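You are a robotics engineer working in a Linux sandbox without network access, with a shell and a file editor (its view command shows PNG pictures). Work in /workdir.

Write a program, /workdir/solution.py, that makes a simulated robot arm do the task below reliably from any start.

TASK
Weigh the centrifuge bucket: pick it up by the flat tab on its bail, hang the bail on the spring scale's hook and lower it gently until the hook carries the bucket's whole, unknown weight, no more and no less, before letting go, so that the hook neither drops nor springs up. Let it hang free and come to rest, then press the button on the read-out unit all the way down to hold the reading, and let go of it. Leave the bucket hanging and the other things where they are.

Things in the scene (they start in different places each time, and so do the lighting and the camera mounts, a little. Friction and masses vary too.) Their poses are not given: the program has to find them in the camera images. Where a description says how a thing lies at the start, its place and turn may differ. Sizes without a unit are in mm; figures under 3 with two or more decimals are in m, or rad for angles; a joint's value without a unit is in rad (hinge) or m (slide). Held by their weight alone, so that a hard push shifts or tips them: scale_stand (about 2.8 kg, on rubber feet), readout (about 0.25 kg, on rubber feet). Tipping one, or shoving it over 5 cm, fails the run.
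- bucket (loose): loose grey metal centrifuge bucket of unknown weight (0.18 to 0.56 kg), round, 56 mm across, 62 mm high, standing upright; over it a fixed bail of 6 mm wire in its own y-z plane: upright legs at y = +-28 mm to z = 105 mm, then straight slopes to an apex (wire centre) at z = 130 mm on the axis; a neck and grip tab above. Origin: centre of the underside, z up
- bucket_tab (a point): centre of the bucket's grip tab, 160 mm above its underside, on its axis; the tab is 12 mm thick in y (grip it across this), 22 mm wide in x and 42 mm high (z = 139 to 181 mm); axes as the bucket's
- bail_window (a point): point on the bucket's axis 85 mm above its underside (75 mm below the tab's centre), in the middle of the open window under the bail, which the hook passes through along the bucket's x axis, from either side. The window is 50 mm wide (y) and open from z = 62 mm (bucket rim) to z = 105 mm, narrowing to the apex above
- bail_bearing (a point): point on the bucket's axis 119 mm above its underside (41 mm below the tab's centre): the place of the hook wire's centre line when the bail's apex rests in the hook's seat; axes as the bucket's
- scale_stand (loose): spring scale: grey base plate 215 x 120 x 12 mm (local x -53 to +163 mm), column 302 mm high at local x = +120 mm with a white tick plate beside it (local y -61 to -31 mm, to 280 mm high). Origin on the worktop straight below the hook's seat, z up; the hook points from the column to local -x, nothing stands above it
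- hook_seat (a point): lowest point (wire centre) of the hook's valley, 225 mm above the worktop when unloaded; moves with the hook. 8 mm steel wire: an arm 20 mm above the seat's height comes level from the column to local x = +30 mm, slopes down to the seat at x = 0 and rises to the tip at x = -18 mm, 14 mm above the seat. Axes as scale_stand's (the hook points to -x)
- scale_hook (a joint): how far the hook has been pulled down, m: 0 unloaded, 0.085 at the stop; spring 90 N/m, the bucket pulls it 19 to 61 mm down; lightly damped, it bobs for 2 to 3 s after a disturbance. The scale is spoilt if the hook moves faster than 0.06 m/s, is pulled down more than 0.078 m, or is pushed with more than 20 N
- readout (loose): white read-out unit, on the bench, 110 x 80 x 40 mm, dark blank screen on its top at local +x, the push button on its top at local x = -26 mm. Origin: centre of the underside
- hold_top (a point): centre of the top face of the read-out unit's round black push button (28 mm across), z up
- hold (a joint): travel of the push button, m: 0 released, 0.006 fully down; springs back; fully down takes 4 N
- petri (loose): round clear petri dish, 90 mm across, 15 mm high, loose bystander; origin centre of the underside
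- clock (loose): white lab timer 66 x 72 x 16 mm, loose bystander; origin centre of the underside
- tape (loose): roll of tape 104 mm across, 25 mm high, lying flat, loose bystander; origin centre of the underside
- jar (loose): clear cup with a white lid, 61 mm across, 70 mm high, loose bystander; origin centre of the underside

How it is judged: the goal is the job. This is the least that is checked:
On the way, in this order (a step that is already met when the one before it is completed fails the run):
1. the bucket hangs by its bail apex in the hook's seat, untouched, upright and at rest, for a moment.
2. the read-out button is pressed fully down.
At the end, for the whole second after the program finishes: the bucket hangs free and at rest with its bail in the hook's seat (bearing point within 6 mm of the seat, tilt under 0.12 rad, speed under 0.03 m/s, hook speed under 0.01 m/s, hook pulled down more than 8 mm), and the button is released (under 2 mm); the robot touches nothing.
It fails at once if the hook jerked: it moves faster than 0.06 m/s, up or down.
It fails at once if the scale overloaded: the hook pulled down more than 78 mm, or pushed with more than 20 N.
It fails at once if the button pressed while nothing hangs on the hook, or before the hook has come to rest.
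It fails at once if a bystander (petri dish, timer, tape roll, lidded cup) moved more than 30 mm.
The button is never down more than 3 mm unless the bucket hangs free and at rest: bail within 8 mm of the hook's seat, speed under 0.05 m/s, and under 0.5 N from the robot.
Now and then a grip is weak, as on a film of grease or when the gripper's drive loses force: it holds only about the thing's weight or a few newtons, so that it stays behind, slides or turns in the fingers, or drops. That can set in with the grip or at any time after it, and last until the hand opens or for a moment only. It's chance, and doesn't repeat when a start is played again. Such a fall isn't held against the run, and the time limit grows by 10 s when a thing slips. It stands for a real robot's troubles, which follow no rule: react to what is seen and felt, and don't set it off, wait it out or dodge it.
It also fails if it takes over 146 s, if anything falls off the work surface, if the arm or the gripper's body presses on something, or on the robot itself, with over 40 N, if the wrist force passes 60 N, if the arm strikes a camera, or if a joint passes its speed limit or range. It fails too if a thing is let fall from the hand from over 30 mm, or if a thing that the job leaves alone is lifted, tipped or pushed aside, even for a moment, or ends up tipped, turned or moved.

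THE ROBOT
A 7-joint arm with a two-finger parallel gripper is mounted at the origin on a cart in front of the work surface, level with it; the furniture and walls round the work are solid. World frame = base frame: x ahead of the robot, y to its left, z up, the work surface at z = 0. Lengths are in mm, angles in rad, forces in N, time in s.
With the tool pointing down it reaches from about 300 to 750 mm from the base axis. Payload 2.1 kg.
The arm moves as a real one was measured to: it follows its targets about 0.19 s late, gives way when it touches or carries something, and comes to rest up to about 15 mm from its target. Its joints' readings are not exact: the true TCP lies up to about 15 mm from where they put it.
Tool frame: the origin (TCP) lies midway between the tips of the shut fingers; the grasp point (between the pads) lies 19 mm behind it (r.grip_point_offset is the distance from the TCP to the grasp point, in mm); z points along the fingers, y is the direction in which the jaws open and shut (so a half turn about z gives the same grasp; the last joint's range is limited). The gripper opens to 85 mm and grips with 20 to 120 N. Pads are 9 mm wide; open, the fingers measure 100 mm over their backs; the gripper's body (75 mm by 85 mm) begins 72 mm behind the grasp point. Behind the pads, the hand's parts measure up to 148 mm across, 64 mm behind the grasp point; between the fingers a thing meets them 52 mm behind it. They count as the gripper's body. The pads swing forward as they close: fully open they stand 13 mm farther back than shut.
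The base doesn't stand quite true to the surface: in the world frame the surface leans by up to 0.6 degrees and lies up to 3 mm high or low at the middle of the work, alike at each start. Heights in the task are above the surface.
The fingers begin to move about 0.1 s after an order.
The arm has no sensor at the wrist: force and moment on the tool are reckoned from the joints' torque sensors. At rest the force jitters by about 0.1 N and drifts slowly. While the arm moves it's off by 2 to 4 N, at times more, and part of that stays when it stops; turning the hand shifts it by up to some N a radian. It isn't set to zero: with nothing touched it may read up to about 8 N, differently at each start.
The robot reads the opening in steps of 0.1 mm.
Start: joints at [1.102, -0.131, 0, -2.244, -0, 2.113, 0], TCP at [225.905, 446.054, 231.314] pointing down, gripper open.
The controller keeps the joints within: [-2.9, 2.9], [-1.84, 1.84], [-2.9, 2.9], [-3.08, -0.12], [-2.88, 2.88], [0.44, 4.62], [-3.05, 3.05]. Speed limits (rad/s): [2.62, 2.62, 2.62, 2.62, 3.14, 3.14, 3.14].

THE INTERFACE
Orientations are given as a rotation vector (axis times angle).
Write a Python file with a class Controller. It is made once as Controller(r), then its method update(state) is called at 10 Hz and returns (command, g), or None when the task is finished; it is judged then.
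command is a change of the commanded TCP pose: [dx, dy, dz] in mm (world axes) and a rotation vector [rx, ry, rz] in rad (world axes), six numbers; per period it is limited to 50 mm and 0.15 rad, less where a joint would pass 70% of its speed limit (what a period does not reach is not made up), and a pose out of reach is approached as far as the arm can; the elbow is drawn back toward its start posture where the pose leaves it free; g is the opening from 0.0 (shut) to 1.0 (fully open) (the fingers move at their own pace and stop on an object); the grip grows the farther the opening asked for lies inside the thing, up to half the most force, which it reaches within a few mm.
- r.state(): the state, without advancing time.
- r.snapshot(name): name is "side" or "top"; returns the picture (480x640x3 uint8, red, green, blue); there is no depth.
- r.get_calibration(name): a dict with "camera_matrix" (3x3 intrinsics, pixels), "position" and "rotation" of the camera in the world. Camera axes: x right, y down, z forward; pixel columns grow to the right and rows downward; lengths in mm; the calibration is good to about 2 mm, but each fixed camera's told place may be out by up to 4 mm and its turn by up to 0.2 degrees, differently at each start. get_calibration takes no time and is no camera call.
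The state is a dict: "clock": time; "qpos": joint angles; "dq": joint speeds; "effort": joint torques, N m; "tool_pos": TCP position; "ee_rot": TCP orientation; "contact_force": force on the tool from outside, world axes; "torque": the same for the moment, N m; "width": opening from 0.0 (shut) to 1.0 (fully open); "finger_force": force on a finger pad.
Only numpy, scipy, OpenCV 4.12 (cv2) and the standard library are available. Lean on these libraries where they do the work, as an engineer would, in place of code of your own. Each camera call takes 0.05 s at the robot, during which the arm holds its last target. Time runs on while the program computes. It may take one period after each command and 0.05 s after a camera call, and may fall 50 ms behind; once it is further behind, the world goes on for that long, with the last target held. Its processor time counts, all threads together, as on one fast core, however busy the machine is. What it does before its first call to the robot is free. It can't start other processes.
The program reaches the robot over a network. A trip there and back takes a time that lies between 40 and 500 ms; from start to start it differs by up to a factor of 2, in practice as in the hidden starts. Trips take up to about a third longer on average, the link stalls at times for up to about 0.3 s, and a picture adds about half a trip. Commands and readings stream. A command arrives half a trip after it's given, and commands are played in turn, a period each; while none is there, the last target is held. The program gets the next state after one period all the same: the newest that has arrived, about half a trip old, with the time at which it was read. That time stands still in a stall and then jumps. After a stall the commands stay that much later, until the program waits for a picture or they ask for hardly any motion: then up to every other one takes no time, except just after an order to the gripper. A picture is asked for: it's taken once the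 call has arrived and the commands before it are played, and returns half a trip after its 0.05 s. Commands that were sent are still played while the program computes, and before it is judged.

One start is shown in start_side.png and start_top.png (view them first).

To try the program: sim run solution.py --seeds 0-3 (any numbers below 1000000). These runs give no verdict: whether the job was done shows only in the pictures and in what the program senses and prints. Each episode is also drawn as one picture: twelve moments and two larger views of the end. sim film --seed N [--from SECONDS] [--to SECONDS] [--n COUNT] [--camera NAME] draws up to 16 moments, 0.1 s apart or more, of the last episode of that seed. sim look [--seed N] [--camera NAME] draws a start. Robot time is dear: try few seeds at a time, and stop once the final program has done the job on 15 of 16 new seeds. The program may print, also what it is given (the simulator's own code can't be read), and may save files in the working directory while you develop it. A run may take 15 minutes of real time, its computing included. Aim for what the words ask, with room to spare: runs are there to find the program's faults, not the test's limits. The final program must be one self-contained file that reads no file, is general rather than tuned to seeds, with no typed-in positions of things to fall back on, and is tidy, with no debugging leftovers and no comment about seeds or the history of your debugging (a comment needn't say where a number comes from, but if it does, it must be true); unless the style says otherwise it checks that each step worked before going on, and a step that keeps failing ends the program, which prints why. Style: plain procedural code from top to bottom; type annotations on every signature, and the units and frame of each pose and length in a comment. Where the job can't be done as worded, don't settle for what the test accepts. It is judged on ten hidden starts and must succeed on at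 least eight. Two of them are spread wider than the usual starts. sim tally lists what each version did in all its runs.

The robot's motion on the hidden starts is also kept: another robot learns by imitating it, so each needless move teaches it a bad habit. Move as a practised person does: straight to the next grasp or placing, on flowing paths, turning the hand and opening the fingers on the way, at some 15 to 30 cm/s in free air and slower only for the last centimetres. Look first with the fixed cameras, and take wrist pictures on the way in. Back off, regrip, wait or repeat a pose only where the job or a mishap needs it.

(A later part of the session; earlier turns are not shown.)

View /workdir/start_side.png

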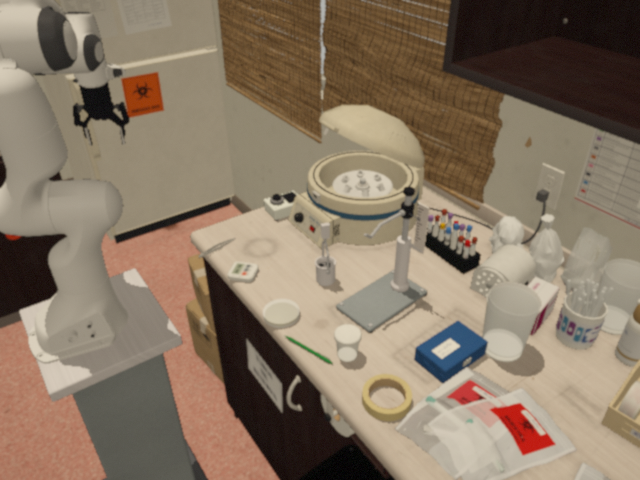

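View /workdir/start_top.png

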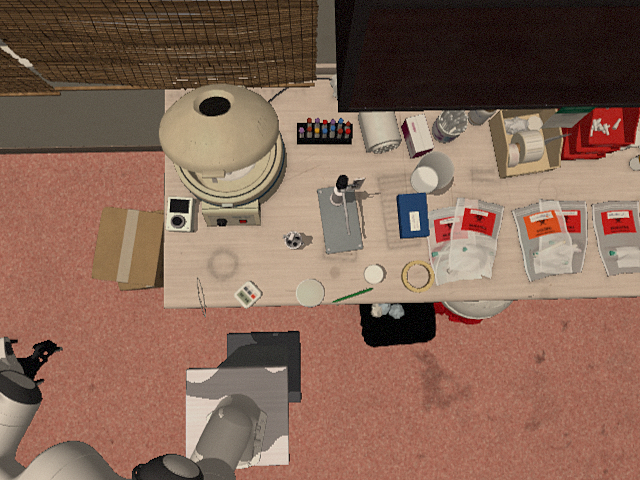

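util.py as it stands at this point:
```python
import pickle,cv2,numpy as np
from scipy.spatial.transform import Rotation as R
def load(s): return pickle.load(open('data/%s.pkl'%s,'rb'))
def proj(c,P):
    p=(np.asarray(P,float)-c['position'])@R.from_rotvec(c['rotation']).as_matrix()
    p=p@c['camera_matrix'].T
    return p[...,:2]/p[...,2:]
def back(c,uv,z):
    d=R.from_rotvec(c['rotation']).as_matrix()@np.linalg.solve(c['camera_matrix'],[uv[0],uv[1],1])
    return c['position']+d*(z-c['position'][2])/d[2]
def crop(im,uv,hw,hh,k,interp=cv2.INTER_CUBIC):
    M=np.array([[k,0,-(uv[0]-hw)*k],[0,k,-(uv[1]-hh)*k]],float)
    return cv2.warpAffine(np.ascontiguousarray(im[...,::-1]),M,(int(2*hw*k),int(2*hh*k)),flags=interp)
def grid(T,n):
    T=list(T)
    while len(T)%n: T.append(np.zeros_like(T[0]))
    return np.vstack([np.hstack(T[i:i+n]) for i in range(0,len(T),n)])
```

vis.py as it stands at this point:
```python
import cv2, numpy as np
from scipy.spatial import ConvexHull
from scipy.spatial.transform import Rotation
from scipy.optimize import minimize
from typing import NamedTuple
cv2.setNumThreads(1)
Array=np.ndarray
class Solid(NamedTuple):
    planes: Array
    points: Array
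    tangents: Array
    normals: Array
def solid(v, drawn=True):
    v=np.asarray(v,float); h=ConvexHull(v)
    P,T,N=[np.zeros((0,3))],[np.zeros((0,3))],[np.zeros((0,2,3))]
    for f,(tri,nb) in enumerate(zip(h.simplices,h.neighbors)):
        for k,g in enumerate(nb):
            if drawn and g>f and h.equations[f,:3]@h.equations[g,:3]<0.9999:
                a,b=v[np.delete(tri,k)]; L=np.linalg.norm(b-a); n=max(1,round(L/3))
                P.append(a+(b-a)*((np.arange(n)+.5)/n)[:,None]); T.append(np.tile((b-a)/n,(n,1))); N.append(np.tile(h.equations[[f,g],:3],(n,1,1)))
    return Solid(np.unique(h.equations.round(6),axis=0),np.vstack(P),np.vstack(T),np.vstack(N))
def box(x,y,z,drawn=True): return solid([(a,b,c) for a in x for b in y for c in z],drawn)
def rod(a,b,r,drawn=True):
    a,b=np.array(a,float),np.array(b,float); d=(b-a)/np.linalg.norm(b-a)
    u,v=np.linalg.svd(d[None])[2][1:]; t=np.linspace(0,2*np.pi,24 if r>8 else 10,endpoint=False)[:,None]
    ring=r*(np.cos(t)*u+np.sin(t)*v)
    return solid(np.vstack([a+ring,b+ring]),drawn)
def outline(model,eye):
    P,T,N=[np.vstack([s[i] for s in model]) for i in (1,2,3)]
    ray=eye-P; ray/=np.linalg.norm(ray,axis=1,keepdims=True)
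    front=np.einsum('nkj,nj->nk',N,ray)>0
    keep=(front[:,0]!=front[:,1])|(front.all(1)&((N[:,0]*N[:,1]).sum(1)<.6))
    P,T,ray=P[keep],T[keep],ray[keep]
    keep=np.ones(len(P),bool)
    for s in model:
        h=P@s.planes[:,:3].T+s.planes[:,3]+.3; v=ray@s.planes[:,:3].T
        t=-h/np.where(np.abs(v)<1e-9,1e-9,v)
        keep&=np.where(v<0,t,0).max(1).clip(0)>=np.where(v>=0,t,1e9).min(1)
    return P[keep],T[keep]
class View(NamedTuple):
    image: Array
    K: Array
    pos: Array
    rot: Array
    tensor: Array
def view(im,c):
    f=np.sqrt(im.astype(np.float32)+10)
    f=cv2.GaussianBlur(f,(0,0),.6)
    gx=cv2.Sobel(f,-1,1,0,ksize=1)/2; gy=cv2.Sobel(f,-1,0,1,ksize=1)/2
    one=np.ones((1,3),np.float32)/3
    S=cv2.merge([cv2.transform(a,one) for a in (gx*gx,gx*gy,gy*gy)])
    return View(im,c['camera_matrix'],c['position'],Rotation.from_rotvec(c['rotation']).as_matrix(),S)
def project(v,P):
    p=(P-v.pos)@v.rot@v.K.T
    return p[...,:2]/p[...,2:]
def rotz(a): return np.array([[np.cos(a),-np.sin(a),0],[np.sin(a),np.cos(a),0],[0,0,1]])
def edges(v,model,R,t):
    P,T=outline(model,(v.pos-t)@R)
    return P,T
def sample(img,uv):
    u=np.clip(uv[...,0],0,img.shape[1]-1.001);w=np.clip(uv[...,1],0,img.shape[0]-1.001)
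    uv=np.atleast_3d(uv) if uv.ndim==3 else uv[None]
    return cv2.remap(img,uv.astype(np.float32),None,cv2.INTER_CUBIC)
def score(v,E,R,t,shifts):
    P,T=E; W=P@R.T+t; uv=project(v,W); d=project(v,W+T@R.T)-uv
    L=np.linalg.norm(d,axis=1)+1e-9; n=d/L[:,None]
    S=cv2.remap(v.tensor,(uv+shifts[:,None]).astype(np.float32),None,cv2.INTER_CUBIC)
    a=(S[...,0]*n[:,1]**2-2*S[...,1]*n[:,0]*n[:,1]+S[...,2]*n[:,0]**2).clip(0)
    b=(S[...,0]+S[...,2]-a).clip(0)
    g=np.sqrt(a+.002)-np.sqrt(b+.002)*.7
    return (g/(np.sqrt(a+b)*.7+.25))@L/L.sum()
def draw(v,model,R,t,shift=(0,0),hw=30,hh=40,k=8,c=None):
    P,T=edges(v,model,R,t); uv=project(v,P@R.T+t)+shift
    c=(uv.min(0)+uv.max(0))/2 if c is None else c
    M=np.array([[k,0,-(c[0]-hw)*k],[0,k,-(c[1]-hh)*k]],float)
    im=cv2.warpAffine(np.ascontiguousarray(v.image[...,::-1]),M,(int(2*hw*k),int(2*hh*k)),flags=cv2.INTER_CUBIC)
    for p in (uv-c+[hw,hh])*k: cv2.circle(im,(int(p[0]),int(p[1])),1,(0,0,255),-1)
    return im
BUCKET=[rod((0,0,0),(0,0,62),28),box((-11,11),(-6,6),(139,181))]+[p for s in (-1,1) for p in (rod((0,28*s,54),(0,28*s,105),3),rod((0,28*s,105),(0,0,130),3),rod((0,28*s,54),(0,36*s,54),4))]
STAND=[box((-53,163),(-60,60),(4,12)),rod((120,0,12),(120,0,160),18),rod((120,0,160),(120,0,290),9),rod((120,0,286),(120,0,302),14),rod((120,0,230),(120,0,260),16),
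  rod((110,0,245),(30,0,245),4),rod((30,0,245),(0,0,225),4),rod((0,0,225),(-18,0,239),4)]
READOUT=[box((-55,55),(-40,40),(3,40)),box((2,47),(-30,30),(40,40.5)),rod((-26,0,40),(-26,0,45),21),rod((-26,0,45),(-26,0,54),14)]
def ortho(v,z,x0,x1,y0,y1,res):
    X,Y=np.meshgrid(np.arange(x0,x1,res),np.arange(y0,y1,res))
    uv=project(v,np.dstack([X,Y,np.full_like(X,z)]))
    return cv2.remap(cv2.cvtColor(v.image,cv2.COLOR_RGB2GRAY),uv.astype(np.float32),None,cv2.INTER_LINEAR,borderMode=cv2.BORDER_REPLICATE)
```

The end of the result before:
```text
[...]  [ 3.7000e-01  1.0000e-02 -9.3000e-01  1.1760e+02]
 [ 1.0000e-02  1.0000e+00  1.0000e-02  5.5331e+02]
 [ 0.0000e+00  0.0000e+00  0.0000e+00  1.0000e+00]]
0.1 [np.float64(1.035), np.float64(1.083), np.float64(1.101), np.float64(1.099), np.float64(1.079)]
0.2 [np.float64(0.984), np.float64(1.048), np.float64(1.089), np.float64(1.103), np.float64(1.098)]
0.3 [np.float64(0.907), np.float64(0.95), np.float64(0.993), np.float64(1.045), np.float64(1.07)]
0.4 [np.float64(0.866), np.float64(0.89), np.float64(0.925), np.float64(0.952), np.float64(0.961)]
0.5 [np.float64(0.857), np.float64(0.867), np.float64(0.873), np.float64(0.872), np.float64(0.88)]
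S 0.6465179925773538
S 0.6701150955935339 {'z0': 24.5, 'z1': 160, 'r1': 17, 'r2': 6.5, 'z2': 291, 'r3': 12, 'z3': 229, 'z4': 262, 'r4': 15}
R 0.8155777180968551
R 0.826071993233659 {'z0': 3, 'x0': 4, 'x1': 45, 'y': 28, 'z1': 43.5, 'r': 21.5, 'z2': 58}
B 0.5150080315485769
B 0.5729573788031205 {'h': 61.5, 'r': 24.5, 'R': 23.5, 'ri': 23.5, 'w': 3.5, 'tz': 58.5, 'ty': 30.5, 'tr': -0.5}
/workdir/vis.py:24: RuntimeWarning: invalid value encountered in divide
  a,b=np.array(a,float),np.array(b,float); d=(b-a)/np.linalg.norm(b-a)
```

```bash
cd /workdir; cat > p1.py <<'E'
"""Weigh the centrifuge bucket on the spring scale, then press the hold button.

Lengths are in mm, angles in rad, forces in N and times in s. Poses are 4x4
matrices in the world (base) frame unless a comment names another frame.
"True" places are those the cameras see; "reported" ones are those the joint
readings give. A Kalman filter ties the two together.
"""
from dataclasses import dataclass, field
from functools import lru_cache
from typing import Any, Callable, Generator, NamedTuple, Sequence

import cv2
import numpy as np
from scipy.ndimage import uniform_filter1d
from scipy.optimize import approx_fprime
from scipy.spatial import ConvexHull
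from scipy.spatial.transform import Rotation

cv2.setNumThreads(1)

Array = np.ndarray
Numbers = Sequence[float] | Array
Steps = Generator[Array, None, Any]  # yields one command per period
PoseOf = Callable[[Array], Array]    # filter state -> pose


class Failure(Exception):
    """A step that could not be completed; the message says why."""


# ---------------------------------------------------------------- geometry

def pose(position: Numbers = (0, 0, 0), rotvec: Numbers = (0, 0, 0)) -> Array:
    """Pose from a position (mm) and a rotation vector (rad)."""
    matrix = np.eye(4)
    matrix[:3, :3] = cv2.Rodrigues(np.array(rotvec, float))[0]
    matrix[:3, 3] = position
    return matrix


def apply(frame: Array, points: Numbers) -> Array:
    """Points given in a frame (mm), expressed in its parent."""
    return np.asarray(points) @ frame[:3, :3].T + frame[:3, 3]


def heading(frame: Array) -> float:
    """Direction of a frame's x axis about the vertical (rad)."""
    return float(np.arctan2(frame[1, 0], frame[0, 0]))


def nearest_half_turn(angle: float, to: float) -> float:
    """The angle plus the whole number of half turns that is closest to another (rad)."""
    return angle + np.pi * round((to - angle) / np.pi)


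# Each joint's frame in the one before it at zero angle (mm, rad).
LINKS = [pose(p, (twist * np.pi / 2, 0, 0)) for p, twist in (
    ((0, 0, 333), 0), ((0, 0, 0), -1), ((0, -316, 0), 1), ((82.5, 0, 0), 1),
    ((-82.5, 384, 0), -1), ((0, 0, 0), 1), ((88, 0, 0), 1))]
TCP_IN_LAST_LINK = pose((0, 0, 298.426))


def link_pose(joints: Array) -> Array:
    """Pose of the link after the given leading joints (rad)."""
    frame = np.eye(4)
    for link, angle in zip(LINKS, joints):
        frame = frame @ link @ pose(rotvec=(0, 0, angle))
    return frame


# ---------------------------------------------------------------- shapes

class Solid(NamedTuple):
    """A convex piece of a model, in the model's frame (mm)."""
    planes: Array    # faces: outward normal and offset
    points: Array    # samples along the edges
    tangents: Array  # the stretch of edge that each sample stands for
    normals: Array   # the two faces that meet at each sample


Model = list[Solid]


def solid(vertices: Any) -> Solid:
    """Convex hull of the vertices, its edges sampled about every 3 mm."""
    hull = ConvexHull(np.array(vertices, float))
    faces = hull.equations[:, :3]
    points, tangents, normals = [], [], []
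    for face, (corners, neighbours) in enumerate(zip(hull.simplices, hull.neighbors)):
        for k, other in enumerate(neighbours):
            if other > face and faces[face] @ faces[other] < 0.9999:
                a, b = hull.points[[corners[k - 1], corners[k - 2]]]
                count = max(1, round(np.linalg.norm(b - a) / 3))
                points += [a + (b - a) * (i + 0.5) / count for i in range(count)]
                tangents += [(b - a) / count] * count
                normals += [faces[[face, other]]] * count
    planes = np.unique(hull.equations.round(6), axis=0)
    return Solid(planes, np.array(points), np.array(tangents), np.array(normals))


def box(xs: Numbers, ys: Numbers, zs: Numbers) -> Solid:
    """Box between the given limits (mm)."""
    return solid([(x, y, z) for x in xs for y in ys for z in zs])


def rod(start: Numbers, end: Numbers, radius: float) -> Solid:
    """Cylinder between two points (mm)."""
    across = np.linalg.svd(np.subtract(end, start)[None])[2][1:]
    angles = np.linspace(0, 2 * np.pi, 24 if radius > 8 else 10, endpoint=False)
    ring = radius * np.c_[np.cos(angles), np.sin(angles)] @ across
    return solid(np.vstack([ring + start, ring + end]))


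def bar(start: Array, end: Array, radius: float, half_width: float) -> Array:
    """Vertices of a round-ended link between two (y, z) points, extruded in x (mm)."""
    angles = np.arange(8) * np.pi / 4 + np.arctan2(*(end - start)[::-1])
    ring = radius * np.c_[np.cos(angles), np.sin(angles)]
    return np.array([(x, y, z) for x in (-half_width, half_width)
                     for y, z in np.vstack([ring + start, ring + end])])


@lru_cache
def gripper_model(opening: int) -> Model:
    """The black parts of the gripper at an opening (mm), in the tool frame."""
    swing = np.arcsin((opening / 2 - 5.5) / 57.5)
    inner_root, outer_root = np.array([13.2, -119.7]), np.array([30.6, -125.7])
    inner_end = inner_root + 57.5 * np.array([np.sin(swing), np.cos(swing)])
    knuckle = outer_root + 32.1 * np.array([np.cos(0.51 - swing), np.sin(0.51 - swing)])
    outer_end = inner_end + (18, -6.5)
    finger = [bar(inner_root, inner_end, 5, 15), bar(outer_root, knuckle, 4, 6),
              bar(knuckle, outer_end, 5.5, 11), bar(outer_end, inner_end, 5.5, 10.5)]
    palm = [(x, side * y, z) for x in (-12, 12) for side in (-1, 1)
            for y, z in ((35, -150), (37, -121), (25, -98))]
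    return [rod((0, 0, -185), (0, 0, -144), 37), solid(palm)] + [
        solid(part * (1, side, 1)) for part in finger for side in (-1, 1)]


# Models in each thing's own frame (mm); sizes the task leaves out were read off pictures.
CUP = [rod((0, 0, 0), (0, 0, 58), 25.5), rod((0, 0, 58), (0, 0, 62), 28),
       rod((0, 0, 62), (0, 0, 62.1), 22.5)]
BAIL = [piece for y in (-28, 28) for piece in (
    rod((0, y, 55), (0, y, 105), 3), rod((0, y, 105), (0, 0, 130), 3))]
BUCKET = CUP + BAIL + [box((-11, 11), (-6, 6), (139, 181))]
PLATE = [box((-53, 163), (-60, 60), (4, 12))]
COLUMN = [rod((120, 0, 22), (120, 0, 160), 17), rod((120, 0, 160), (120, 0, 291), 7),
          rod((120, 0, 229), (120, 0, 261), 15), rod((120, 0, 291), (120, 0, 302), 12.5)]
HOOK = [rod((105, 0, 245), (30, 0, 245), 4), rod((30, 0, 245), (0, 0, 225), 4),
        rod((0, 0, 225), (-20, 0, 240.5), 4)]
READOUT = [box((-55, 55), (-40, 40), (3, 40)), box((3.5, 45.5), (-29, 29), (40, 40.5)),
           rod((-26, 0, 40), (-26, 0, 47), 21.5), rod((-26, 0, 47), (-26, 0, 57), 14)]
WRIST_DISC = [rod((92, 78, 0), (92.015, 78.1, 0), 33.7)]  # dark cap, in link 6's frame

SEAT = np.array([0.0, 0.0, 225.0])     # unloaded hook seat, stand frame (mm)
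BEARING = np.array([0.0, 0.0, 119.0])  # bail's bearing point, bucket frame (mm)
BUTTON = np.array([-26.0, 0.0, 57.0])  # top of the button, read-out frame (mm)


def outline(model: Model, eye: Array, rim_only: bool = False) -> tuple[Array, Array]:
    """Edge samples and tangents visible from the eye, all in the model's frame (mm).

    With rim_only, edges in front of the model itself are left out too.
    """
    points, tangents, normals = (np.concatenate(part) for part in list(zip(*model))[1:])
    rays = eye - points
    rays /= np.linalg.norm(rays, axis=1, keepdims=True)
    facing = np.einsum("nkj,nj->nk", normals, rays) > 0
    keep = facing[:, 0] != facing[:, 1]
    if not rim_only:
        keep |= facing.all(axis=1) & ((normals[:, 0] * normals[:, 1]).sum(axis=1) < 0.6)
    points, tangents, rays = points[keep], tangents[keep], rays[keep]
    clear = np.ones(len(points), bool)
    for piece in model:
        height = points @ piece.planes[:, :3].T + piece.planes[:, 3] + 0.3
        rate = rays @ piece.planes[:, :3].T + 1e-12
        enter = np.where(rate < 0, -height / rate, -np.inf).max(axis=1)
        leave = np.where(rate > 0, -height / rate, np.inf).min(axis=1)
        clear &= (enter if rim_only else np.maximum(enter, 0)) >= leave
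    return points[clear], tangents[clear]


# ---------------------------------------------------------------- what is known

# Layout of the filter's state.
CAMERA = {"top": slice(0, 6), "side": slice(6, 12)}  # error of the told pose, own frame (mm, rad)
JOINTS = slice(12, 19)      # true minus reported joint angles (rad)
SURFACE = slice(19, 22)     # height at the middle of the work (mm), lean about x and y (rad)
AT_READOUT = slice(22, 25)  # x, y (mm) and heading (rad) on the surface
AT_STAND = slice(25, 28)
AT_BUCKET = slice(28, 31)
SLIP = slice(31, 34)        # shift along x and z (mm), turn about y (rad) in the fingers
STATE_SPREAD = np.r_[([2.5] * 3 + [0.0022] * 3) * 2, [0.005] * 7, 2, 0.006, 0.006, np.zeros(12)]
WORK_MIDDLE = np.array([520.0, -100.0, 0.0])  # mm


@dataclass
class Belief:
    """Mean and covariance of the filter's state."""
    mean: Array = field(default_factory=lambda: np.zeros(len(STATE_SPREAD)))
    cov: Array = field(default_factory=lambda: np.diag(STATE_SPREAD ** 2))


def reset(belief: Belief, part: slice, mean: Numbers, spread: Numbers) -> None:
    """Forget a part of the state and start it afresh."""
    belief.mean[part] = mean
    belief.cov[part, :] = belief.cov[:, part] = 0
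    belief.cov[part, part] = np.diag(np.square(spread))


def on_surface(state: Array, place: Numbers) -> Array:
    """Pose of a thing that stands at x, y (mm) and heading (rad) on the surface."""
    height, lean_x, lean_y = state[SURFACE]
    surface = pose(WORK_MIDDLE + (0, 0, height), (lean_x, lean_y, 0))
    return surface @ pose((place[0], place[1], 0) - WORK_MIDDLE, (0, 0, place[2]))


def tool_pose(state: Array, joints: Array) -> Array:
    """True tool pose at the reported joint angles (rad)."""
    return link_pose(joints + state[JOINTS]) @ TCP_IN_LAST_LINK


def bucket_in_tool(state: Array, joints_at_grasp: Array) -> Array:
    """Pose of the gripped bucket in the tool frame; the jaws centre it and square it up."""
    tool = tool_pose(state, joints_at_grasp)
    bucket = np.linalg.inv(tool) @ on_surface(state, state[AT_BUCKET])
    x, _, z = apply(bucket, (0, 0, 160))
    slip_x, slip_z, turn = state[SLIP]
    pitch = np.arctan2(-bucket[0, 2], -bucket[2, 2]) + turn
    return pose((x + slip_x, 0, z + slip_z), (0, pitch, 0)) @ pose((0, 0, 160), (np.pi, 0, 0))


# ---------------------------------------------------------------- vision

class View(NamedTuple):
    """One picture with its calibration."""
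    name: str
    grey: Array        # square root of the brightness
    gradients: Array   # xx, xy and yy products of the colour gradients
    intrinsics: Array  # pixels
    camera: Array      # told pose


class Edges(NamedTuple):
    """A model's outline in a picture (pixels)."""
    pixels: Array
    normals: Array
    lengths: Array
    centre: Array  # middle of the outline in the model's frame (mm)


def take_view(r: Any, name: str) -> View:
    """Take a picture and prepare it for matching edges."""
    image = np.sqrt(r.snapshot(name).astype(np.float32) + 10)
    told = r.get_calibration(name)
    smooth = cv2.GaussianBlur(image, (0, 0), 0.6)
    gx = cv2.Sobel(smooth, -1, 1, 0, ksize=1, scale=0.5)
    gy = cv2.Sobel(smooth, -1, 0, 1, ksize=1, scale=0.5)
    average = np.full((1, 3), 1 / 3, np.float32)
    gradients = cv2.merge([cv2.transform(g, average) for g in (gx * gx, gx * gy, gy * gy)])
    return View(name, cv2.transform(image, average), gradients,
                np.array(told["camera_matrix"]), pose(told["position"], told["rotation"]))


def camera_pose(state: Array, view: View) -> Array:
    """The camera's pose, corrected for what has been learnt of its error."""
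    error = state[CAMERA[view.name]]
    return view.camera @ pose(error[:3], error[3:])


def project(state: Array, view: View, points: Array) -> Array:
    """Pixels of world points (mm)."""
    camera = camera_pose(state, view)
    rays = (points - camera[:3, 3]) @ camera[:3, :3] @ view.intrinsics.T
    return rays[..., :2] / rays[..., 2:]


def model_edges(state: Array, view: View, model: Model, frame: Array,
                rim_only: bool = False) -> Edges:
    """The outline that the model shows in the view when it stands at the pose."""
    eye = apply(np.linalg.inv(frame), camera_pose(state, view)[:3, 3])
    points, tangents = outline(model, eye, rim_only)
    pixels = project(state, view, apply(frame, points))
    along = project(state, view, apply(frame, points + tangents)) - pixels
    lengths = np.linalg.norm(along, axis=1) + 1e-9
    normals = along[:, ::-1] * (1, -1) / lengths[:, None]
    return Edges(pixels, normals, lengths, np.average(points, axis=0, weights=lengths))


def edge_support(view: View, edges: Edges, shifts: Array) -> Array:
    """For each shift (pixels) and sample, how well a picture edge runs along it (up to 1.4)."""
    at = (edges.pixels + shifts[:, None]).astype(np.float32)
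    xx, xy, yy = cv2.split(cv2.remap(view.gradients, at, None, cv2.INTER_CUBIC))
    nx, ny = edges.normals.T.astype(np.float32)
    across = np.maximum(xx * nx * nx + 2 * xy * nx * ny + yy * ny * ny, 0)
    along = np.maximum(xx + yy - across, 0)
    excess = np.sqrt(across + 0.002) - 0.7 * np.sqrt(along + 0.002)
    return excess / (0.7 * np.sqrt(across + along) + 0.25)


def edge_score(view: View, edges: Edges, shifts: Array) -> Array:
    """Mean support of the whole outline for each shift (pixels)."""
    return edge_support(view, edges, shifts) @ edges.lengths / edges.lengths.sum()


def square_grid(reach: float, step: float) -> Array:
    """Points of a square grid about the origin."""
    line = np.arange(-reach, reach + step / 2, step)
    return np.stack(np.meshgrid(line, line), axis=-1).reshape(-1, 2)


def observe(belief: Belief, view: View, model: Model, pose_of: PoseOf,
            least_score: float = 0.3, rim_only: bool = False) -> bool:
    """Look for a model where it may be and, if it is there, update the belief."""
    edges = model_edges(belief.mean, view, model, pose_of(belief.mean), rim_only)
    jacobian = approx_fprime(
        belief.mean, lambda s: project(s, view, apply(pose_of(s), edges.centre)), 1e-5)
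    spread = jacobian @ belief.cov @ jacobian.T
    shifts = square_grid(24, 0.75)
    gate = np.linalg.inv(spread + 0.4 * np.eye(2))
    shifts = shifts[np.einsum("ni,ij,nj->n", shifts, gate, shifts) < 3.5 ** 2]
    for step in (0.25, 0.06):
        shifts = shifts[edge_score(view, edges, shifts).argmax()] + square_grid(3 * step, step)
    scores = edge_score(view, edges, shifts)
    shift = shifts[scores.argmax()]
    #DBG dbg_obs(belief, view, model, edges, shift, scores.max(), spread, pose_of, least_score)
    if scores.max() < least_score:
        return False
    weights = edge_support(view, edges, shift[None])[0].clip(0, 1) * edges.lengths
    noise = np.linalg.inv(edges.normals.T * weights @ edges.normals) + 0.15 ** 2 * np.eye(2)
    gain = belief.cov @ jacobian.T @ np.linalg.inv(spread + noise)
    belief.mean += gain @ shift
    belief.cov -= gain @ (spread + noise) @ gain.T
    return True


PLAN_STEP = 3.5  # mm per cell of the plan view, which covers the bench within reach
PLAN = np.stack(np.meshgrid(np.arange(270, 800, PLAN_STEP), np.arange(-620, 440, PLAN_STEP)), -1)


def plan_view(state: Array, top: View, height: float) -> Array:
    """The top picture resampled onto the level plane at a height (mm)."""
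    pixels = project(state, top, np.dstack([PLAN, np.full(PLAN.shape[:2], height)]))
    return cv2.remap(top.grey, pixels.astype(np.float32), None, cv2.INTER_LINEAR,
                     borderMode=cv2.BORDER_REPLICATE)


def peaks(response: Array, count: int) -> list[tuple[int, int]]:
    """Row and column of the strongest separate peaks of a plan-view response."""
    rows, columns = np.nonzero(response == cv2.dilate(response, np.ones((9, 9))))
    best = np.argsort(-response[rows, columns])[:count]
    return list(zip(rows[best], columns[best]))


def flat_candidates(state: Array, top: View, model: Model, height: float,
                    headings: Array) -> list[Array]:
    """Likely places (x, y in mm, heading) of a flat model whose top is at the height (mm)."""
    plan = plan_view(state, top, height)
    slope = (cv2.Sobel(plan, -1, 1, 0) + 1j * cv2.Sobel(plan, -1, 0, 1)) / 8
    doubled = slope ** 2 / (np.abs(slope) ** 2 + 0.25 ** 2)  # the same for either contrast
    layers = [cv2.GaussianBlur(part.copy(), (0, 0), 0.8) for part in (doubled.real, doubled.imag)]
    points, tangents = (part @ (1, 1j, 0) for part in outline(model, np.array([0, 0, 1e5])))
    half = int(np.abs(points).max() / PLAN_STEP) + 2
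    responses = []
    for turn in np.exp(1j * headings):
        cells = points * turn / PLAN_STEP + half * (1 + 1j)
        kernel = np.zeros((2 * half + 1,) * 2, np.complex64)
        np.add.at(kernel, (np.rint(cells.imag).astype(int), np.rint(cells.real).astype(int)),
                  -(tangents * turn) ** 2 / (np.abs(tangents) + 1e-9))
        responses.append(cv2.filter2D(layers[0], -1, kernel.real.copy())
                         + cv2.filter2D(layers[1], -1, kernel.imag.copy()))
    stack = np.array(responses)
    return [np.r_[PLAN[row, column], headings[stack[:, row, column].argmax()]]
            for row, column in peaks(stack.max(axis=0), 6)]


def cup_candidates(state: Array, top: View) -> list[Array]:
    """Places (x, y in mm, heading 0) of dark round spots the size of the bucket."""
    radii = np.linalg.norm(square_grid(10, 1) * PLAN_STEP, axis=1).reshape(21, 21)
    pattern = cv2.GaussianBlur(np.float32(radii > 25), (3, 3), 0)
    plan = cv2.copyMakeBorder(plan_view(state, top, 45), 10, 10, 10, 10, cv2.BORDER_REPLICATE)
    response = cv2.matchTemplate(plan, pattern, cv2.TM_CCOEFF_NORMED)
    readout = apply(on_surface(state, state[AT_READOUT]), (0, 0, 0))[:2]
    column = apply(on_surface(state, state[AT_STAND]), (140, 0, 0))[:2]
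    response[np.linalg.norm(PLAN - readout, axis=2) < 55] = -1
    response[np.linalg.norm(PLAN - column, axis=2) < 70] = -1
    response[np.linalg.norm(PLAN, axis=2) > 780] = -1
    return [np.r_[PLAN[cell], 0] for cell in peaks(response, 10)]


def best_place(state: Array, views: list[View], model: Model, places: list[Array],
               turns: Numbers, offsets: Array) -> tuple[float, Array]:
    """Best mean score and place (x, y, heading) among places varied by turns and offsets (mm)."""
    best = (-np.inf, places[0])
    for place in places:
        middle = np.array([place[0], place[1], 80.0])
        moved = middle + np.pad(offsets, ((0, 0), (0, 1)))
        shifts = [project(state, view, moved) - project(state, view, middle) for view in views]
        for turn in turns:
            frame = on_surface(state, place + (0, 0, turn))
            scores = np.mean([edge_score(view, model_edges(state, view, model, frame), shift)
                              for view, shift in zip(views, shifts)], axis=0)
            if scores.max() > best[0]:
                best = (scores.max(), place + np.r_[offsets[scores.argmax()], turn])
    return best


def locate(belief: Belief, views: list[View], part: slice, place: Array,
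           pieces: list[Model]) -> bool:
    """Start a thing's state at a place (x, y, heading) and refine it piece by piece."""
    reset(belief, part, place, (4, 4, 0.015))
    seen = [[observe(belief, view, piece, lambda s: on_surface(s, s[part])) for piece in pieces]
            for view in views]
    return all(any(row) for row in seen)


def find_fixtures(belief: Belief, top: View, side: View) -> bool:
    """Find the read-out unit and the scale's stand."""
    for part, pieces, height, headings in (
            (AT_READOUT, [READOUT], 40, np.arange(-np.pi, np.pi, 0.16)),
            (AT_STAND, [PLATE, COLUMN, HOOK], 12, np.arange(-1.5, 1.51, 0.07))):
        model = sum(pieces, [])
        places = flat_candidates(belief.mean, top, pieces[0], height, headings)
        _, place = best_place(belief.mean, [top], model, places, [0], square_grid(6, 2))
        for step in (0.03, 0.008):
            score, place = best_place(belief.mean, [top], model, [place],
                                      step * np.arange(-2, 3), square_grid(100 * step, 33 * step))
        #DBG print('fixture', round(score, 2), place.round(2))
        if score < 0.4 or not locate(belief, [top, side], part, place, pieces):
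            return False
    return True


def find_bucket(belief: Belief, top: View, side: View) -> bool:
    """Find the bucket standing upright on the bench."""
    views = [top, side]
    rough = [best_place(belief.mean, views, BUCKET, [place], (0, np.pi / 2), square_grid(12, 3))
             for place in cup_candidates(belief.mean, top)]
    places = [place for _, place in sorted(rough, key=lambda found: -found[0])[:3]]
    _, place = best_place(belief.mean, views, BUCKET, places, np.arange(0, np.pi, 0.26),
                          square_grid(4, 2))
    score, place = best_place(belief.mean, views, BUCKET, [place], np.arange(-0.2, 0.21, 0.04),
                              square_grid(2, 0.67))
    #DBG print('bucket', round(score, 2), place.round(2), np.round([q[0] for q in rough], 2))
    return score > 0.33 and locate(belief, views, AT_BUCKET, place, [BUCKET])


def observe_gripper(belief: Belief, view: View, reading: dict) -> bool:
    """Correct the joint errors from the gripper's silhouette."""
    model = gripper_model(round(MAX_OPENING * min(reading["width"], 1)))
    return observe(belief, view, model, lambda s: tool_pose(s, reading["qpos"]), 0.4, True)


def observe_wrist(belief: Belief, top: View, reading: dict) -> bool:
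    """Correct the joint errors from the dark disc on top of the wrist."""
    return observe(belief, top, WRIST_DISC,
                   lambda s: link_pose((reading["qpos"] + s[JOINTS])[:6]), 0.7)

MAX_OPENING = 85.0
E
cat > dbg.py <<'E'

# ---- dev only
import pickle as _pk, time as _time
OBS=[]; QUIET=False
def _mname(model):
    for k,v in globals().items():
        if v is model and k.isupper(): return k
    return 'GRIP' if len(model)==10 else 'other'
def dbg_obs(belief, view, model, edges, shift, score, spread, pose_of, least):
    OBS.append(dict(name=_mname(model),view=view.name,px=edges.pixels+shift,shift=shift,score=score,spread=spread,centre=edges.centre,uv=project(belief.mean,view,apply(pose_of(belief.mean),edges.centre))+shift,grey=view.grey,ok=score>=least,mean=belief.mean.copy(),qpos=getattr(globals().get('_ARM'),'reading',{}).get('qpos')))
    if not QUIET: print('   obs %-10s %-4s score %.2f shift %s sd %s%s'%(_mname(model),view.name,score,shift.round(2),np.sqrt(np.diag(spread)).round(2),'' if score>=least else ' REJECTED'))
E
cat > t4.py <<'E'
import sys,time
from util import load,grid
exec(open('p1.py').read().replace('#DBG ','')+open('dbg.py').read())
class FR:
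    def __init__(s,d): s.d=d
    def snapshot(s,n): return s.d[n]
    def get_calibration(s,n): return s.d[n+'_cal']
np.set_printoptions(suppress=True,linewidth=200,precision=2)
M=[];A={}
for s in range(20):
    QUIET=s>1; OBS.clear()
    d=load(s); t0=time.process_time(); b=Belief(); top,side=[take_view(FR(d),n) for n in ('top','side')]
    ok=find_fixtures(b,top,side); t1=time.process_time(); ok2=find_bucket(b,top,side); t2=time.process_time()
    ok3=[observe_gripper(b,v,d['st']) for v in (side,top)]
    print(s,ok,ok2,ok3,'t %.2f %.2f %.2f'%(t1-t0,t2-t1,time.process_time()-t2),'surf',b.mean[SURFACE]*[1,1e3,1e3],'tcp err',tool_pose(b.mean,d['st']['qpos'])[:3,3]-d['st']['tool_pos'])
    M.append(np.r_[b.mean[:22]/STATE_SPREAD[:22],tool_pose(b.mean,d['st']['qpos'])[:3,3]-d['st']['tool_pos']])
    for o in OBS: A.setdefault((o['name'],o['view']),[]).append(np.r_[o['score'],o['shift'],np.sqrt(np.diag(o['spread']))])
print(np.mean(M,0),np.std(M,0),sep='\n')
for k,v in A.items(): print(k,np.mean(v,0),np.std(v,0)[:3],'min score %.2f'%np.min(v,0)[0])
E
OMP_NUM_THREADS=1 python3 t4.py | grep -v fixture
```

```text
   obs READOUT    top  score 0.90 shift [0. 0.] sd [1.84 1.83]
   obs READOUT    side score 0.77 shift [-1.56  2.  ] sd [1.86 1.75]
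   obs PLATE      top  score 0.72 shift [0.13 0.25] sd [1.51 1.49]
   obs COLUMN     top  score 0.74 shift [-0.12 -1.06] sd [0.62 0.45]
   obs HOOK       top  score 0.69 shift [0.37 1.37] sd [0.36 0.3 ]
   obs PLATE      side score 0.60 shift [ 0.63 -0.69] sd [0.42 0.38]
   obs COLUMN     side score 0.55 shift [-0.62 -1.37] sd [0.32 0.26]
   obs HOOK       side score 0.70 shift [-0.88 -0.25] sd [0.28 0.26]
bucket 0.4 [494.68 130.51   2.64] [0.29 0.11 0.26 0.36 0.27 0.25 0.19 0.23 0.25 0.23]
   obs BUCKET     top  score 0.53 shift [0.12 0.  ] sd [1.54 1.53]
   obs BUCKET     side score 0.33 shift [-0.69 -1.44] sd [0.39 0.31]
   obs GRIP       side score 0.76 shift [0.81 0.69] sd [1.63 1.56]
   obs GRIP       top  score 0.59 shift [1.75 2.  ] sd [0.95 0.64]
0 True True [True, True] t 0.64 0.37 0.04 surf [ 1.8  -9.23 -1.86] tcp err [-0.8  -2.68 -1.25]
   obs READOUT    top  score 0.94 shift [0. 0.] sd [1.86 1.85]
   obs READOUT    side score 0.74 shift [3. 2.] sd [1.85 1.74]
   obs PLATE      top  score 0.80 shift [0.12 0.44] sd [1.53 1.49]
   obs COLUMN     top  score 0.70 shift [-0.94 -0.5 ] sd [0.64 0.44]
   obs HOOK       top  score 0.56 shift [0.38 0.69] sd [0.4  0.27]
   obs PLATE      side score 0.65 shift [1.06 0.37] sd [0.45 0.44]
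   obs COLUMN     side score 0.61 shift [ 0.19 -1.87] sd [0.31 0.28]
   obs HOOK       side score 0.56 shift [ 0.13 -1.13] sd [0.25 0.25]
bucket 0.5 [538.51 159.68   0.34] [0.27 0.12 0.28 0.22 0.47 0.46 0.26 0.18 0.21 0.21]
   obs BUCKET     top  score 0.63 shift [0.13 0.32] sd [1.55 1.52]
   obs BUCKET     side score 0.41 shift [ 0.13 -0.69] sd [0.36 0.28]
   obs GRIP       side score 0.80 shift [-1.12  1.  ] sd [1.63 1.58]
   obs GRIP       top  score 0.56 shift [1.88 1.69] sd [0.95 0.6 ]
1 True True [True, True] t 0.60 0.30 0.02 surf [  2.25 -11.48   4.06] tcp err [-4.02 -1.4  -1.45]
bucket 0.31 [614.84  38.01   2.96] [0.29 0.1  0.25 0.29 0.26 0.24 0.2  0.11 0.27 0.13]
2 True False [True, True] t 0.64 0.33 0.02 surf [  3.11 -11.66   5.63] tcp err [-1.29 -1.29 -0.91]
bucket 0.53 [556.17 160.34   2.12] [0.28 0.12 0.42 0.28 0.25 0.42 0.24 0.1  0.2  0.23]
3 True True [True, True] t 0.60 0.30 0.02 surf [  0.52 -16.48  -0.28] tcp err [-5.17 -2.1  -5.23]
bucket 0.59 [441.51 178.84   1.61] [0.12 0.28 0.29 0.25 0.26 0.58 0.1  0.22 0.13 0.15]
4 True True [True, True] t 0.60 0.32 0.02 surf [ -1.41 -14.86   6.15] tcp err [-5.79 -1.77 -3.21]
bucket 0.51 [ 570.51 -141.49    2.13] [0.28 0.44 0.27 0.24 0.26 0.21 0.25 0.12 0.13 0.11]
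5 True True [True, True] t 0.57 0.31 0.02 surf [  0.3  -11.3   -1.92] tcp err [-3.08 -2.97 -1.76]
bucket 0.46 [ 515.35 -115.16    2.16] [0.39 0.09 0.23 0.28 0.24 0.26 0.19 0.22 0.11 0.11]
6 True True [True, True] t 0.58 0.30 0.02 surf [  0.97 -11.52  -2.98] tcp err [-1.62 -2.63 -0.39]
bucket 0.64 [471.18 -33.16   4.43] [0.11 0.28 0.59 0.26 0.28 0.24 0.14 0.26 0.27 0.14]
7 True True [True, True] t 0.57 0.29 0.02 surf [  2.36 -14.45   3.97] tcp err [-3.81 -1.85 -2.34]
bucket 0.53 [533.18  -6.16   3.91] [0.13 0.26 0.43 0.28 0.27 0.2  0.2  0.14 0.23 0.25]
8 True True [True, True] t 0.59 0.32 0.02 surf [ 0.02 -7.39  0.31] tcp err [-3.19 -3.25 -2.14]
bucket 0.56 [529.34  -4.32   1.79] [0.26 0.25 0.28 0.5  0.27 0.19 0.19 0.18 0.19 0.26]
9 True True [True, True] t 0.58 0.31 0.02 surf [  0.5  -11.5   -0.36] tcp err [-1.28 -1.69 -0.97]
bucket 0.46 [611.01 148.34   0.4 ] [0.26 0.12 0.25 0.41 0.24 0.24 0.26 0.19 0.12 0.09]
10 True True [True, True] t 0.60 0.31 0.02 surf [ 2.98 -7.43 -2.99] tcp err [-2.57 -2.51 -1.29]
bucket 0.54 [529.68 -30.32   4.39] [0.24 0.11 0.22 0.24 0.25 0.47 0.18 0.18 0.25 0.23]
11 True True [True, True] t 0.57 0.28 0.02 surf [  5.61 -16.17   6.68] tcp err [-6.17 -3.21 -3.09]
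bucket 0.58 [497.01  21.84   1.79] [0.27 0.13 0.53 0.28 0.26 0.26 0.21 0.22 0.27 0.12]
12 True True [True, True] t 0.60 0.30 0.02 surf [  1.66 -15.58   0.95] tcp err [-4.26 -1.5  -2.09]
bucket 0.52 [ 517.67 -219.15    1.95] [0.28 0.26 0.13 0.44 0.23 0.24 0.26 0.17 0.24 0.21]
13 True True [True, True] t 0.59 0.29 0.02 surf [  0.98 -13.18   0.57] tcp err [-2.91 -1.21 -0.  ]
bucket 0.49 [443.01 -19.99   1.87] [0.27 0.1  0.28 0.26 0.26 0.44 0.24 0.24 0.12 0.24]
14 True True [True, True] t 0.55 0.28 0.01 surf [  2.71 -11.26   1.51] tcp err [-5.9  -1.31 -1.31]
bucket 0.55 [ 455.34 -158.16    3.91] [0.28 0.41 0.25 0.28 0.25 0.12 0.25 0.2  0.11 0.22]
15 True True [True, True] t 0.53 0.29 0.02 surf [  2.45 -13.38   7.79] tcp err [-4.02 -1.85 -1.37]
bucket 0.55 [534.51  80.85   2.69] [0.3  0.12 0.42 0.27 0.29 0.28 0.2  0.24 0.1  0.28]
16 True True [True, True] t 0.58 0.29 0.02 surf [  1.32 -15.33   1.71] tcp err [-3.98 -4.05 -3.84]
bucket 0.39 [ 523.52 -135.48    4.05] [0.28 0.1  0.31 0.25 0.26 0.23 0.24 0.19 0.22 0.11]
17 True True [True, True] t 0.56 0.28 0.02 surf [  1.98 -11.47   3.72] tcp err [-6.7  -2.06 -3.16]
bucket 0.54 [502.68 -13.16   4.51] [0.28 0.51 0.29 0.25 0.24 0.24 0.2  0.14 0.18 0.12]
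18 True True [True, True] t 0.56 0.29 0.02 surf [-1.9  -5.88  2.08] tcp err [-4.33  0.15 -1.98]
bucket 0.52 [ 508.34 -177.16    4.01] [0.25 0.11 0.39 0.25 0.25 0.25 0.29 0.2  0.1  0.22]
19 True True [True, True] t 0.54 0.30 0.02 surf [  2.01 -12.86  -3.63] tcp err [-4.1  -1.88 -1.75]
[-0.63 -0.22 -0.51 -0.21  0.72  1.02  0.13  0.35  2.52  1.    0.04  0.57  0.47 -0.44  0.47 -1.19  0.13 -0.8   0.04  0.76 -2.02  0.26 -3.75 -2.05 -1.98]
[0.74 0.53 0.67 0.33 0.65 0.61 0.61 0.63 0.9  0.68 0.55 0.53 0.31 0.38 0.31 0.36 0.07 0.24 0.02 0.81 0.48 0.55 1.65 0.9  1.21]
('READOUT', 'top') [ 0.92  0.   -0.    1.85  1.83] [0.05 0.05 0.02] min score 0.85
('READOUT', 'side') [ 0.72 -0.25  0.91  1.84  1.74] [0.07 1.51 1.2 ] min score 0.57
('PLATE', 'top') [0.77 0.04 0.24 1.51 1.49] [0.05 0.14 0.22] min score 0.68
('COLUMN', 'top') [ 0.72  0.03 -0.62  0.61  0.45] [0.07 0.41 0.36] min score 0.63
('HOOK', 'top') [ 0.57 -0.43  0.5   0.38  0.28] [0.1  0.9  0.53] min score 0.43
('PLATE', 'side') [0.66 1.11 0.06 0.51 0.5 ] [0.07 0.72 0.95] min score 0.52
('COLUMN', 'side') [ 0.6  -0.74 -1.64  0.32  0.29] [0.06 0.65 0.86] min score 0.48
('HOOK', 'side') [ 0.62  0.1  -0.79  0.26  0.25] [0.11 0.71 0.75] min score 0.33
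('BUCKET', 'top') [ 0.6  -0.01  0.01  1.51  1.5 ] [0.07 0.4  0.47] min score 0.47
('BUCKET', 'side') [ 0.48  0.13 -0.41  0.34  0.25] [0.08 0.49 0.64] min score 0.33
('GRIP', 'side') [ 0.77 -1.06  1.11  1.62  1.56] [0.02 0.84 0.76] min score 0.72
('GRIP', 'top') [0.53 2.32 1.43 0.95 0.64] [0.03 1.13 0.71] min score 0.48
```

```bash
cd /workdir; cat > t5.py <<'E'
import sys,time,pickle
from util import load,grid
exec(open('p1.py').read().replace('#DBG ','').replace('0.15 ** 2','1.0 ** 2').replace('spread + 0.4 *','spread + 1.0 *')+open('dbg.py').read())
class FR:
    def __init__(s,d): s.d=d
    def snapshot(s,n): return s.d[n]
    def get_calibration(s,n): return s.d[n+'_cal']
QUIET=True;ALL=[]
for s in range(20):
    OBS.clear()
    d=load(s); b=Belief(); top,side=[take_view(FR(d),n) for n in ('top','side')]
    ok=find_fixtures(b,top,side); ok2=find_bucket(b,top,side)
    [observe_gripper(b,v,d['st']) for v in (side,top)]
    ALL.append((b.mean.copy(),[{k:o[k] for k in('name','view','centre','uv','score')} for o in OBS],{v.name:(v.intrinsics,v.camera) for v in (top,side)},d['st']['qpos']))
    print(s,ok,ok2,b.mean[AT_BUCKET].round(1))
pickle.dump(ALL,open('raw.pkl','wb'))
E
OMP_NUM_THREADS=1 python3 t5.py | grep -v fixture | tr '\n' ' '
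cat > t6.py <<'E'
import pickle
exec(open('p1.py').read())
from scipy.optimize import least_squares
from scipy.sparse import lil_matrix
np.set_printoptions(suppress=True,linewidth=200,precision=2)
ALL=pickle.load(open('raw.pkl','rb'))
PART=dict(READOUT=AT_READOUT,PLATE=AT_STAND,COLUMN=AT_STAND,HOOK=AT_STAND,BUCKET=AT_BUCKET)
def res1(g,x,rec):
    m0,obs,cams,q=rec; x=x.copy(); x[SURFACE]=g[:3]*[1,1e-3,1e-3]; out=[]
    for o in obs:
        T=tool_pose(x,q) if o['name']=='GRIP' else on_surface(x,x[PART[o['name']]])
        K,C=cams[o['view']]; e=x[CAMERA[o['view']]]; C=C@pose(e[:3],e[3:]); p=apply(np.linalg.inv(C),apply(T,o['centre'])); n=p[:2]/p[2]
        f,k=g[3:5] if o['view']=='top' else g[5:7]
        uv=K[0,0]*(1+f/100)*n*(1+k/100*(n@n))+K[:2,2]
        out.append((o['uv']-uv))
    return np.array(out)
def run(free):
    G=np.zeros(7); X=[r[0].copy() for r in ALL]
    for it in range(3):
        H=np.diag(np.where(free,1e-3,1e9)); bb=-H@G; keep=[]
        for x,rec in zip(X,ALL):
            sp=np.r_[STATE_SPREAD[:19],[1]*3,[50,50,.01],[50,50,.01],[50,50,.1],1,1,1]; x0=np.r_[np.zeros(22),rec[0][22:]]
            r=res1(G,x,rec).ravel(); w=1/.3/np.sqrt(1+(r/.7)**2*(it>0))
            Jx=approx_fprime(x,lambda z:res1(G,z,rec).ravel(),1e-6)*w[:,None]; Jg=approx_fprime(G,lambda z:res1(z,x,rec).ravel(),1e-5)*w[:,None]; r=r*w
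            A=np.linalg.inv(Jx.T@Jx+np.diag(sp**-2.)); a=-Jx.T@r-(x-x0)/sp**2; B=Jx.T@Jg
            H+=Jg.T@Jg-B.T@A@B; bb+=-Jg.T@r-B.T@A@a; keep.append((A,a,B))
        dg=np.linalg.solve(H,bb); G+=dg
        for x,(A,a,B) in zip(X,keep): x+=A@(a-B@dg)
    Rr=np.array([res1(G,x,rec) for x,rec in zip(X,ALL) if len(rec[1])==12])
    print('G',G,'+-',np.sqrt(np.diag(np.linalg.inv(H))),'rms',np.sqrt(np.mean(Rr**2)))
    for o,m,s in zip(ALL[0][1],np.median(Rr,0),Rr.std(0)): print('  ',o['name'],o['view'],m,s)
    Z=np.array(X)[:,:19]/STATE_SPREAD[:19]; print(Z.mean(0),Z.std(0),sep='\n')
run([1,1,1,0,0,0,0]); run([1,1,1,1,0,1,0]); run([1]*7)
E
OMP_NUM_THREADS=1 python3 t6.py
```

```text
bucket 0.42 [493.17 134.01   2.68] [0.25 0.11 0.25 0.39 0.27 0.26 0.17 0.24 0.26 0.23] 0 True True [493.7 134.3   2.7] bucket 0.51 [5.3951e+02 1.6368e+02 4.2000e-01] [0.26 0.13 0.27 0.22 0.46 0.47 0.26 0.19 0.2  0.1 ] 1 True True [5.404e+02 1.639e+02 4.000e-01] bucket 0.32 [ 322.35 -414.49    0.74] [0.27 0.11 0.25 0.28 0.27 0.25 0.21 0.1  0.12 0.14] 2 True False [0. 0. 0.] bucket 0.52 [555.18 157.68   2.12] [0.11 0.26 0.42 0.27 0.43 0.27 0.1  0.24 0.18 0.23] 3 True True [556.  158.7   2.1] bucket 0.55 [442.67 180.18   1.69] [0.12 0.24 0.29 0.25 0.25 0.53 0.09 0.21 0.2  0.12] 4 True True [443.2 181.3   1.7] bucket 0.52 [ 570.84 -137.99    2.17] [0.44 0.27 0.27 0.24 0.25 0.2  0.25 0.13 0.11 0.28] 5 True True [ 571.9 -137.2    2.2] bucket 0.47 [ 515.85 -113.33    2.16] [0.39 0.09 0.23 0.27 0.24 0.26 0.21 0.11 0.2  0.11] 6 True True [ 516.1 -112.5    2.2] bucket 0.65 [471.18 -31.66   4.47] [0.25 0.12 0.59 0.24 0.26 0.24 0.26 0.17 0.27 0.24] 7 True True [471.9 -31.4   4.5] bucket 0.54 [532.51  -5.48   3.87] [0.12 0.24 0.42 0.28 0.28 0.21 0.2  0.14 0.25 0.22] 8 True True [533.5  -4.6   3.9] bucket 0.54 [530.84  -1.49   1.75] [0.24 0.26 0.28 0.27 0.49 0.18 0.19 0.2  0.18 0.23] 9 True True [530.8  -1.4   1.8] bucket 0.47 [6.1251e+02 1.5418e+02 4.2000e-01] [0.24 0.12 0.42 0.23 0.41 0.25 0.24 0.18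 0.27 0.11] 10 True True [6.136e+02 1.537e+02 4.000e-01] bucket 0.54 [531.84 -23.49   4.35] [0.23 0.2  0.11 0.24 0.46 0.27 0.18 0.27 0.15 0.09] 11 True True [533.4 -23.1   4.4] bucket 0.57 [497.01  21.18   1.83] [0.13 0.25 0.52 0.26 0.28 0.27 0.2  0.21 0.27 0.11] 12 True True [497.7  21.1   1.8] bucket 0.52 [ 519.68 -215.65    1.95] [0.26 0.25 0.13 0.44 0.23 0.23 0.28 0.23 0.14 0.21] 13 True True [ 521.4 -215.     2. ] bucket 0.51 [444.01 -19.16   1.95] [0.25 0.1  0.27 0.27 0.27 0.45 0.23 0.24 0.12 0.26] 14 True True [445.3 -19.2   2. ] bucket 0.57 [ 457.34 -153.99    3.99] [0.25 0.41 0.26 0.26 0.24 0.12 0.27 0.2  0.23 0.11] 15 True True [ 458.5 -153.8    4. ] bucket 0.58 [536.51  84.52   2.65] [0.26 0.13 0.43 0.27 0.28 0.28 0.22 0.2  0.11 0.22] 16 True True [537.3  85.2   2.7] bucket 0.47 [ 529.01 -129.65    3.95] [0.1  0.26 0.33 0.25 0.25 0.24 0.22 0.17 0.22 0.1 ] 17 True True [ 530.7 -129.5    4. ] bucket 0.54 [502.01 -13.16   4.43] [0.27 0.51 0.3  0.26 0.24 0.25 0.2  0.15 0.18 0.16] 18 True True [502.5 -12.7   4.4] bucket 0.51 [ 508.5  -176.66    3.95] [0.23 0.11 0.38 0.25 0.25 0.24 0.28 0.21 0.1  0.22] 19 True True [ 510.8 -175.1    4. ] G [  0.44 -12.41   1.53  -0.    -0.     0.     0.  ] +- [0.6  0.8  0.98 0.   0.   0.   0.  ] rms 0.45725498421480265
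   READOUT top [-0.11 -0.12] [0.13 0.17]
   READOUT side [-0.01  0.33] [0.14 0.24]
   PLATE top [-0.52  0.1 ] [0.24 0.23]
   COLUMN top [ 0.21 -0.15] [0.28 0.24]
   HOOK top [0.12 0.14] [0.73 0.84]
   PLATE side [0.16 0.73] [0.47 0.56]
   COLUMN side [-0.06 -0.34] [0.18 0.33]
   HOOK side [ 0.12 -0.39] [0.36 0.65]
   BUCKET top [ 0.05 -0.02] [0.14 0.18]
   BUCKET side [-0.05 -0.1 ] [0.14 0.39]
   GRIP side [-0.04 -0.05] [0.11 0.06]
   GRIP top [0.11 0.07] [0.06 0.09]
[-0.2  -0.49 -0.65  0.23  0.13  0.28  0.05 -0.15  1.1   0.45  0.47  0.37  0.48  0.09  0.48 -0.94  0.13 -0.49  0.02]
[0.42 0.44 0.63 0.48 0.34 0.34 0.44 0.4  0.5  0.5  0.48 0.37 0.18 0.31 0.17 0.29 0.04 0.12 0.01]
G [ 2.79 -9.84 -0.35  0.46 -0.    1.08 -0.  ] +- [0.69 0.87 0.98 0.13 0.   0.11 0.  ] rms 0.40070838047029195
   READOUT top [-0.07 -0.14] [0.13 0.16]
   READOUT side [-0.04  0.26] [0.14 0.18]
   PLATE top [-0.38  0.08] [0.22 0.21]
   COLUMN top [ 0.26 -0.07] [0.26 0.24]
   HOOK top [0.12 0.04] [0.72 0.82]
   PLATE side [0.15 0.31] [0.45 0.47]
   COLUMN side [-0.22 -0.16] [0.19 0.31]
   HOOK side [ 0.17 -0.3 ] [0.38 0.67]
   BUCKET top [ 0.05 -0.06] [0.13 0.19]
   BUCKET side [-0.06 -0.03] [0.14 0.35]
   GRIP side [ 0.11 -0.03] [0.12 0.06]
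   GRIP top [0.06 0.16] [0.06 0.1 ]
[-0.71 -0.46  0.02  0.12 -0.27  0.61 -0.03 -0.45  0.03  1.08 -0.15  0.11  0.09  0.3   0.09 -1.01  0.02 -0.46  0.02]
[0.41 0.44 0.63 0.47 0.34 0.36 0.46 0.4  0.48 0.51 0.48 0.34 0.17 0.31 0.17 0.29 0.04 0.12 0.01]
G [ 1.32 -6.86 -2.5   1.85 -4.46  2.23 -7.79] +- [0.77 0.89 0.99 0.18 0.46 0.15 0.7 ] rms 0.3726030290739177
   READOUT top [-0.07 -0.07] [0.18 0.16]
   READOUT side [-0.02  0.12] [0.17 0.18]
   PLATE top [-0.2   0.02] [0.19 0.22]
   COLUMN top [0.26 0.09] [0.23 0.24]
   HOOK top [-0.01 -0.06] [0.75 0.81]
   PLATE side [0.18 0.06] [0.43 0.41]
   COLUMN side [-0.34  0.  ] [0.22 0.29]
   HOOK side [ 0.27 -0.12] [0.39 0.67]
   BUCKET top [0.03 0.03] [0.13 0.2 ]
   BUCKET side [-0.04 -0.06] [0.12 0.33]
   GRIP side [-0.03 -0.01] [0.13 0.08]
   GRIP top [0.02 0.06] [0.08 0.09]
[-0.3  -0.5   0.01  0.44  0.    0.21  0.18 -0.25  0.02  0.6   0.3   0.41  0.52  0.2   0.52 -0.58  0.11 -0.26  0.01]
[0.41 0.45 0.66 0.43 0.37 0.4  0.45 0.45 0.5  0.5  0.48 0.3  0.2  0.38 0.2  0.28 0.04 0.13 0.01]
```

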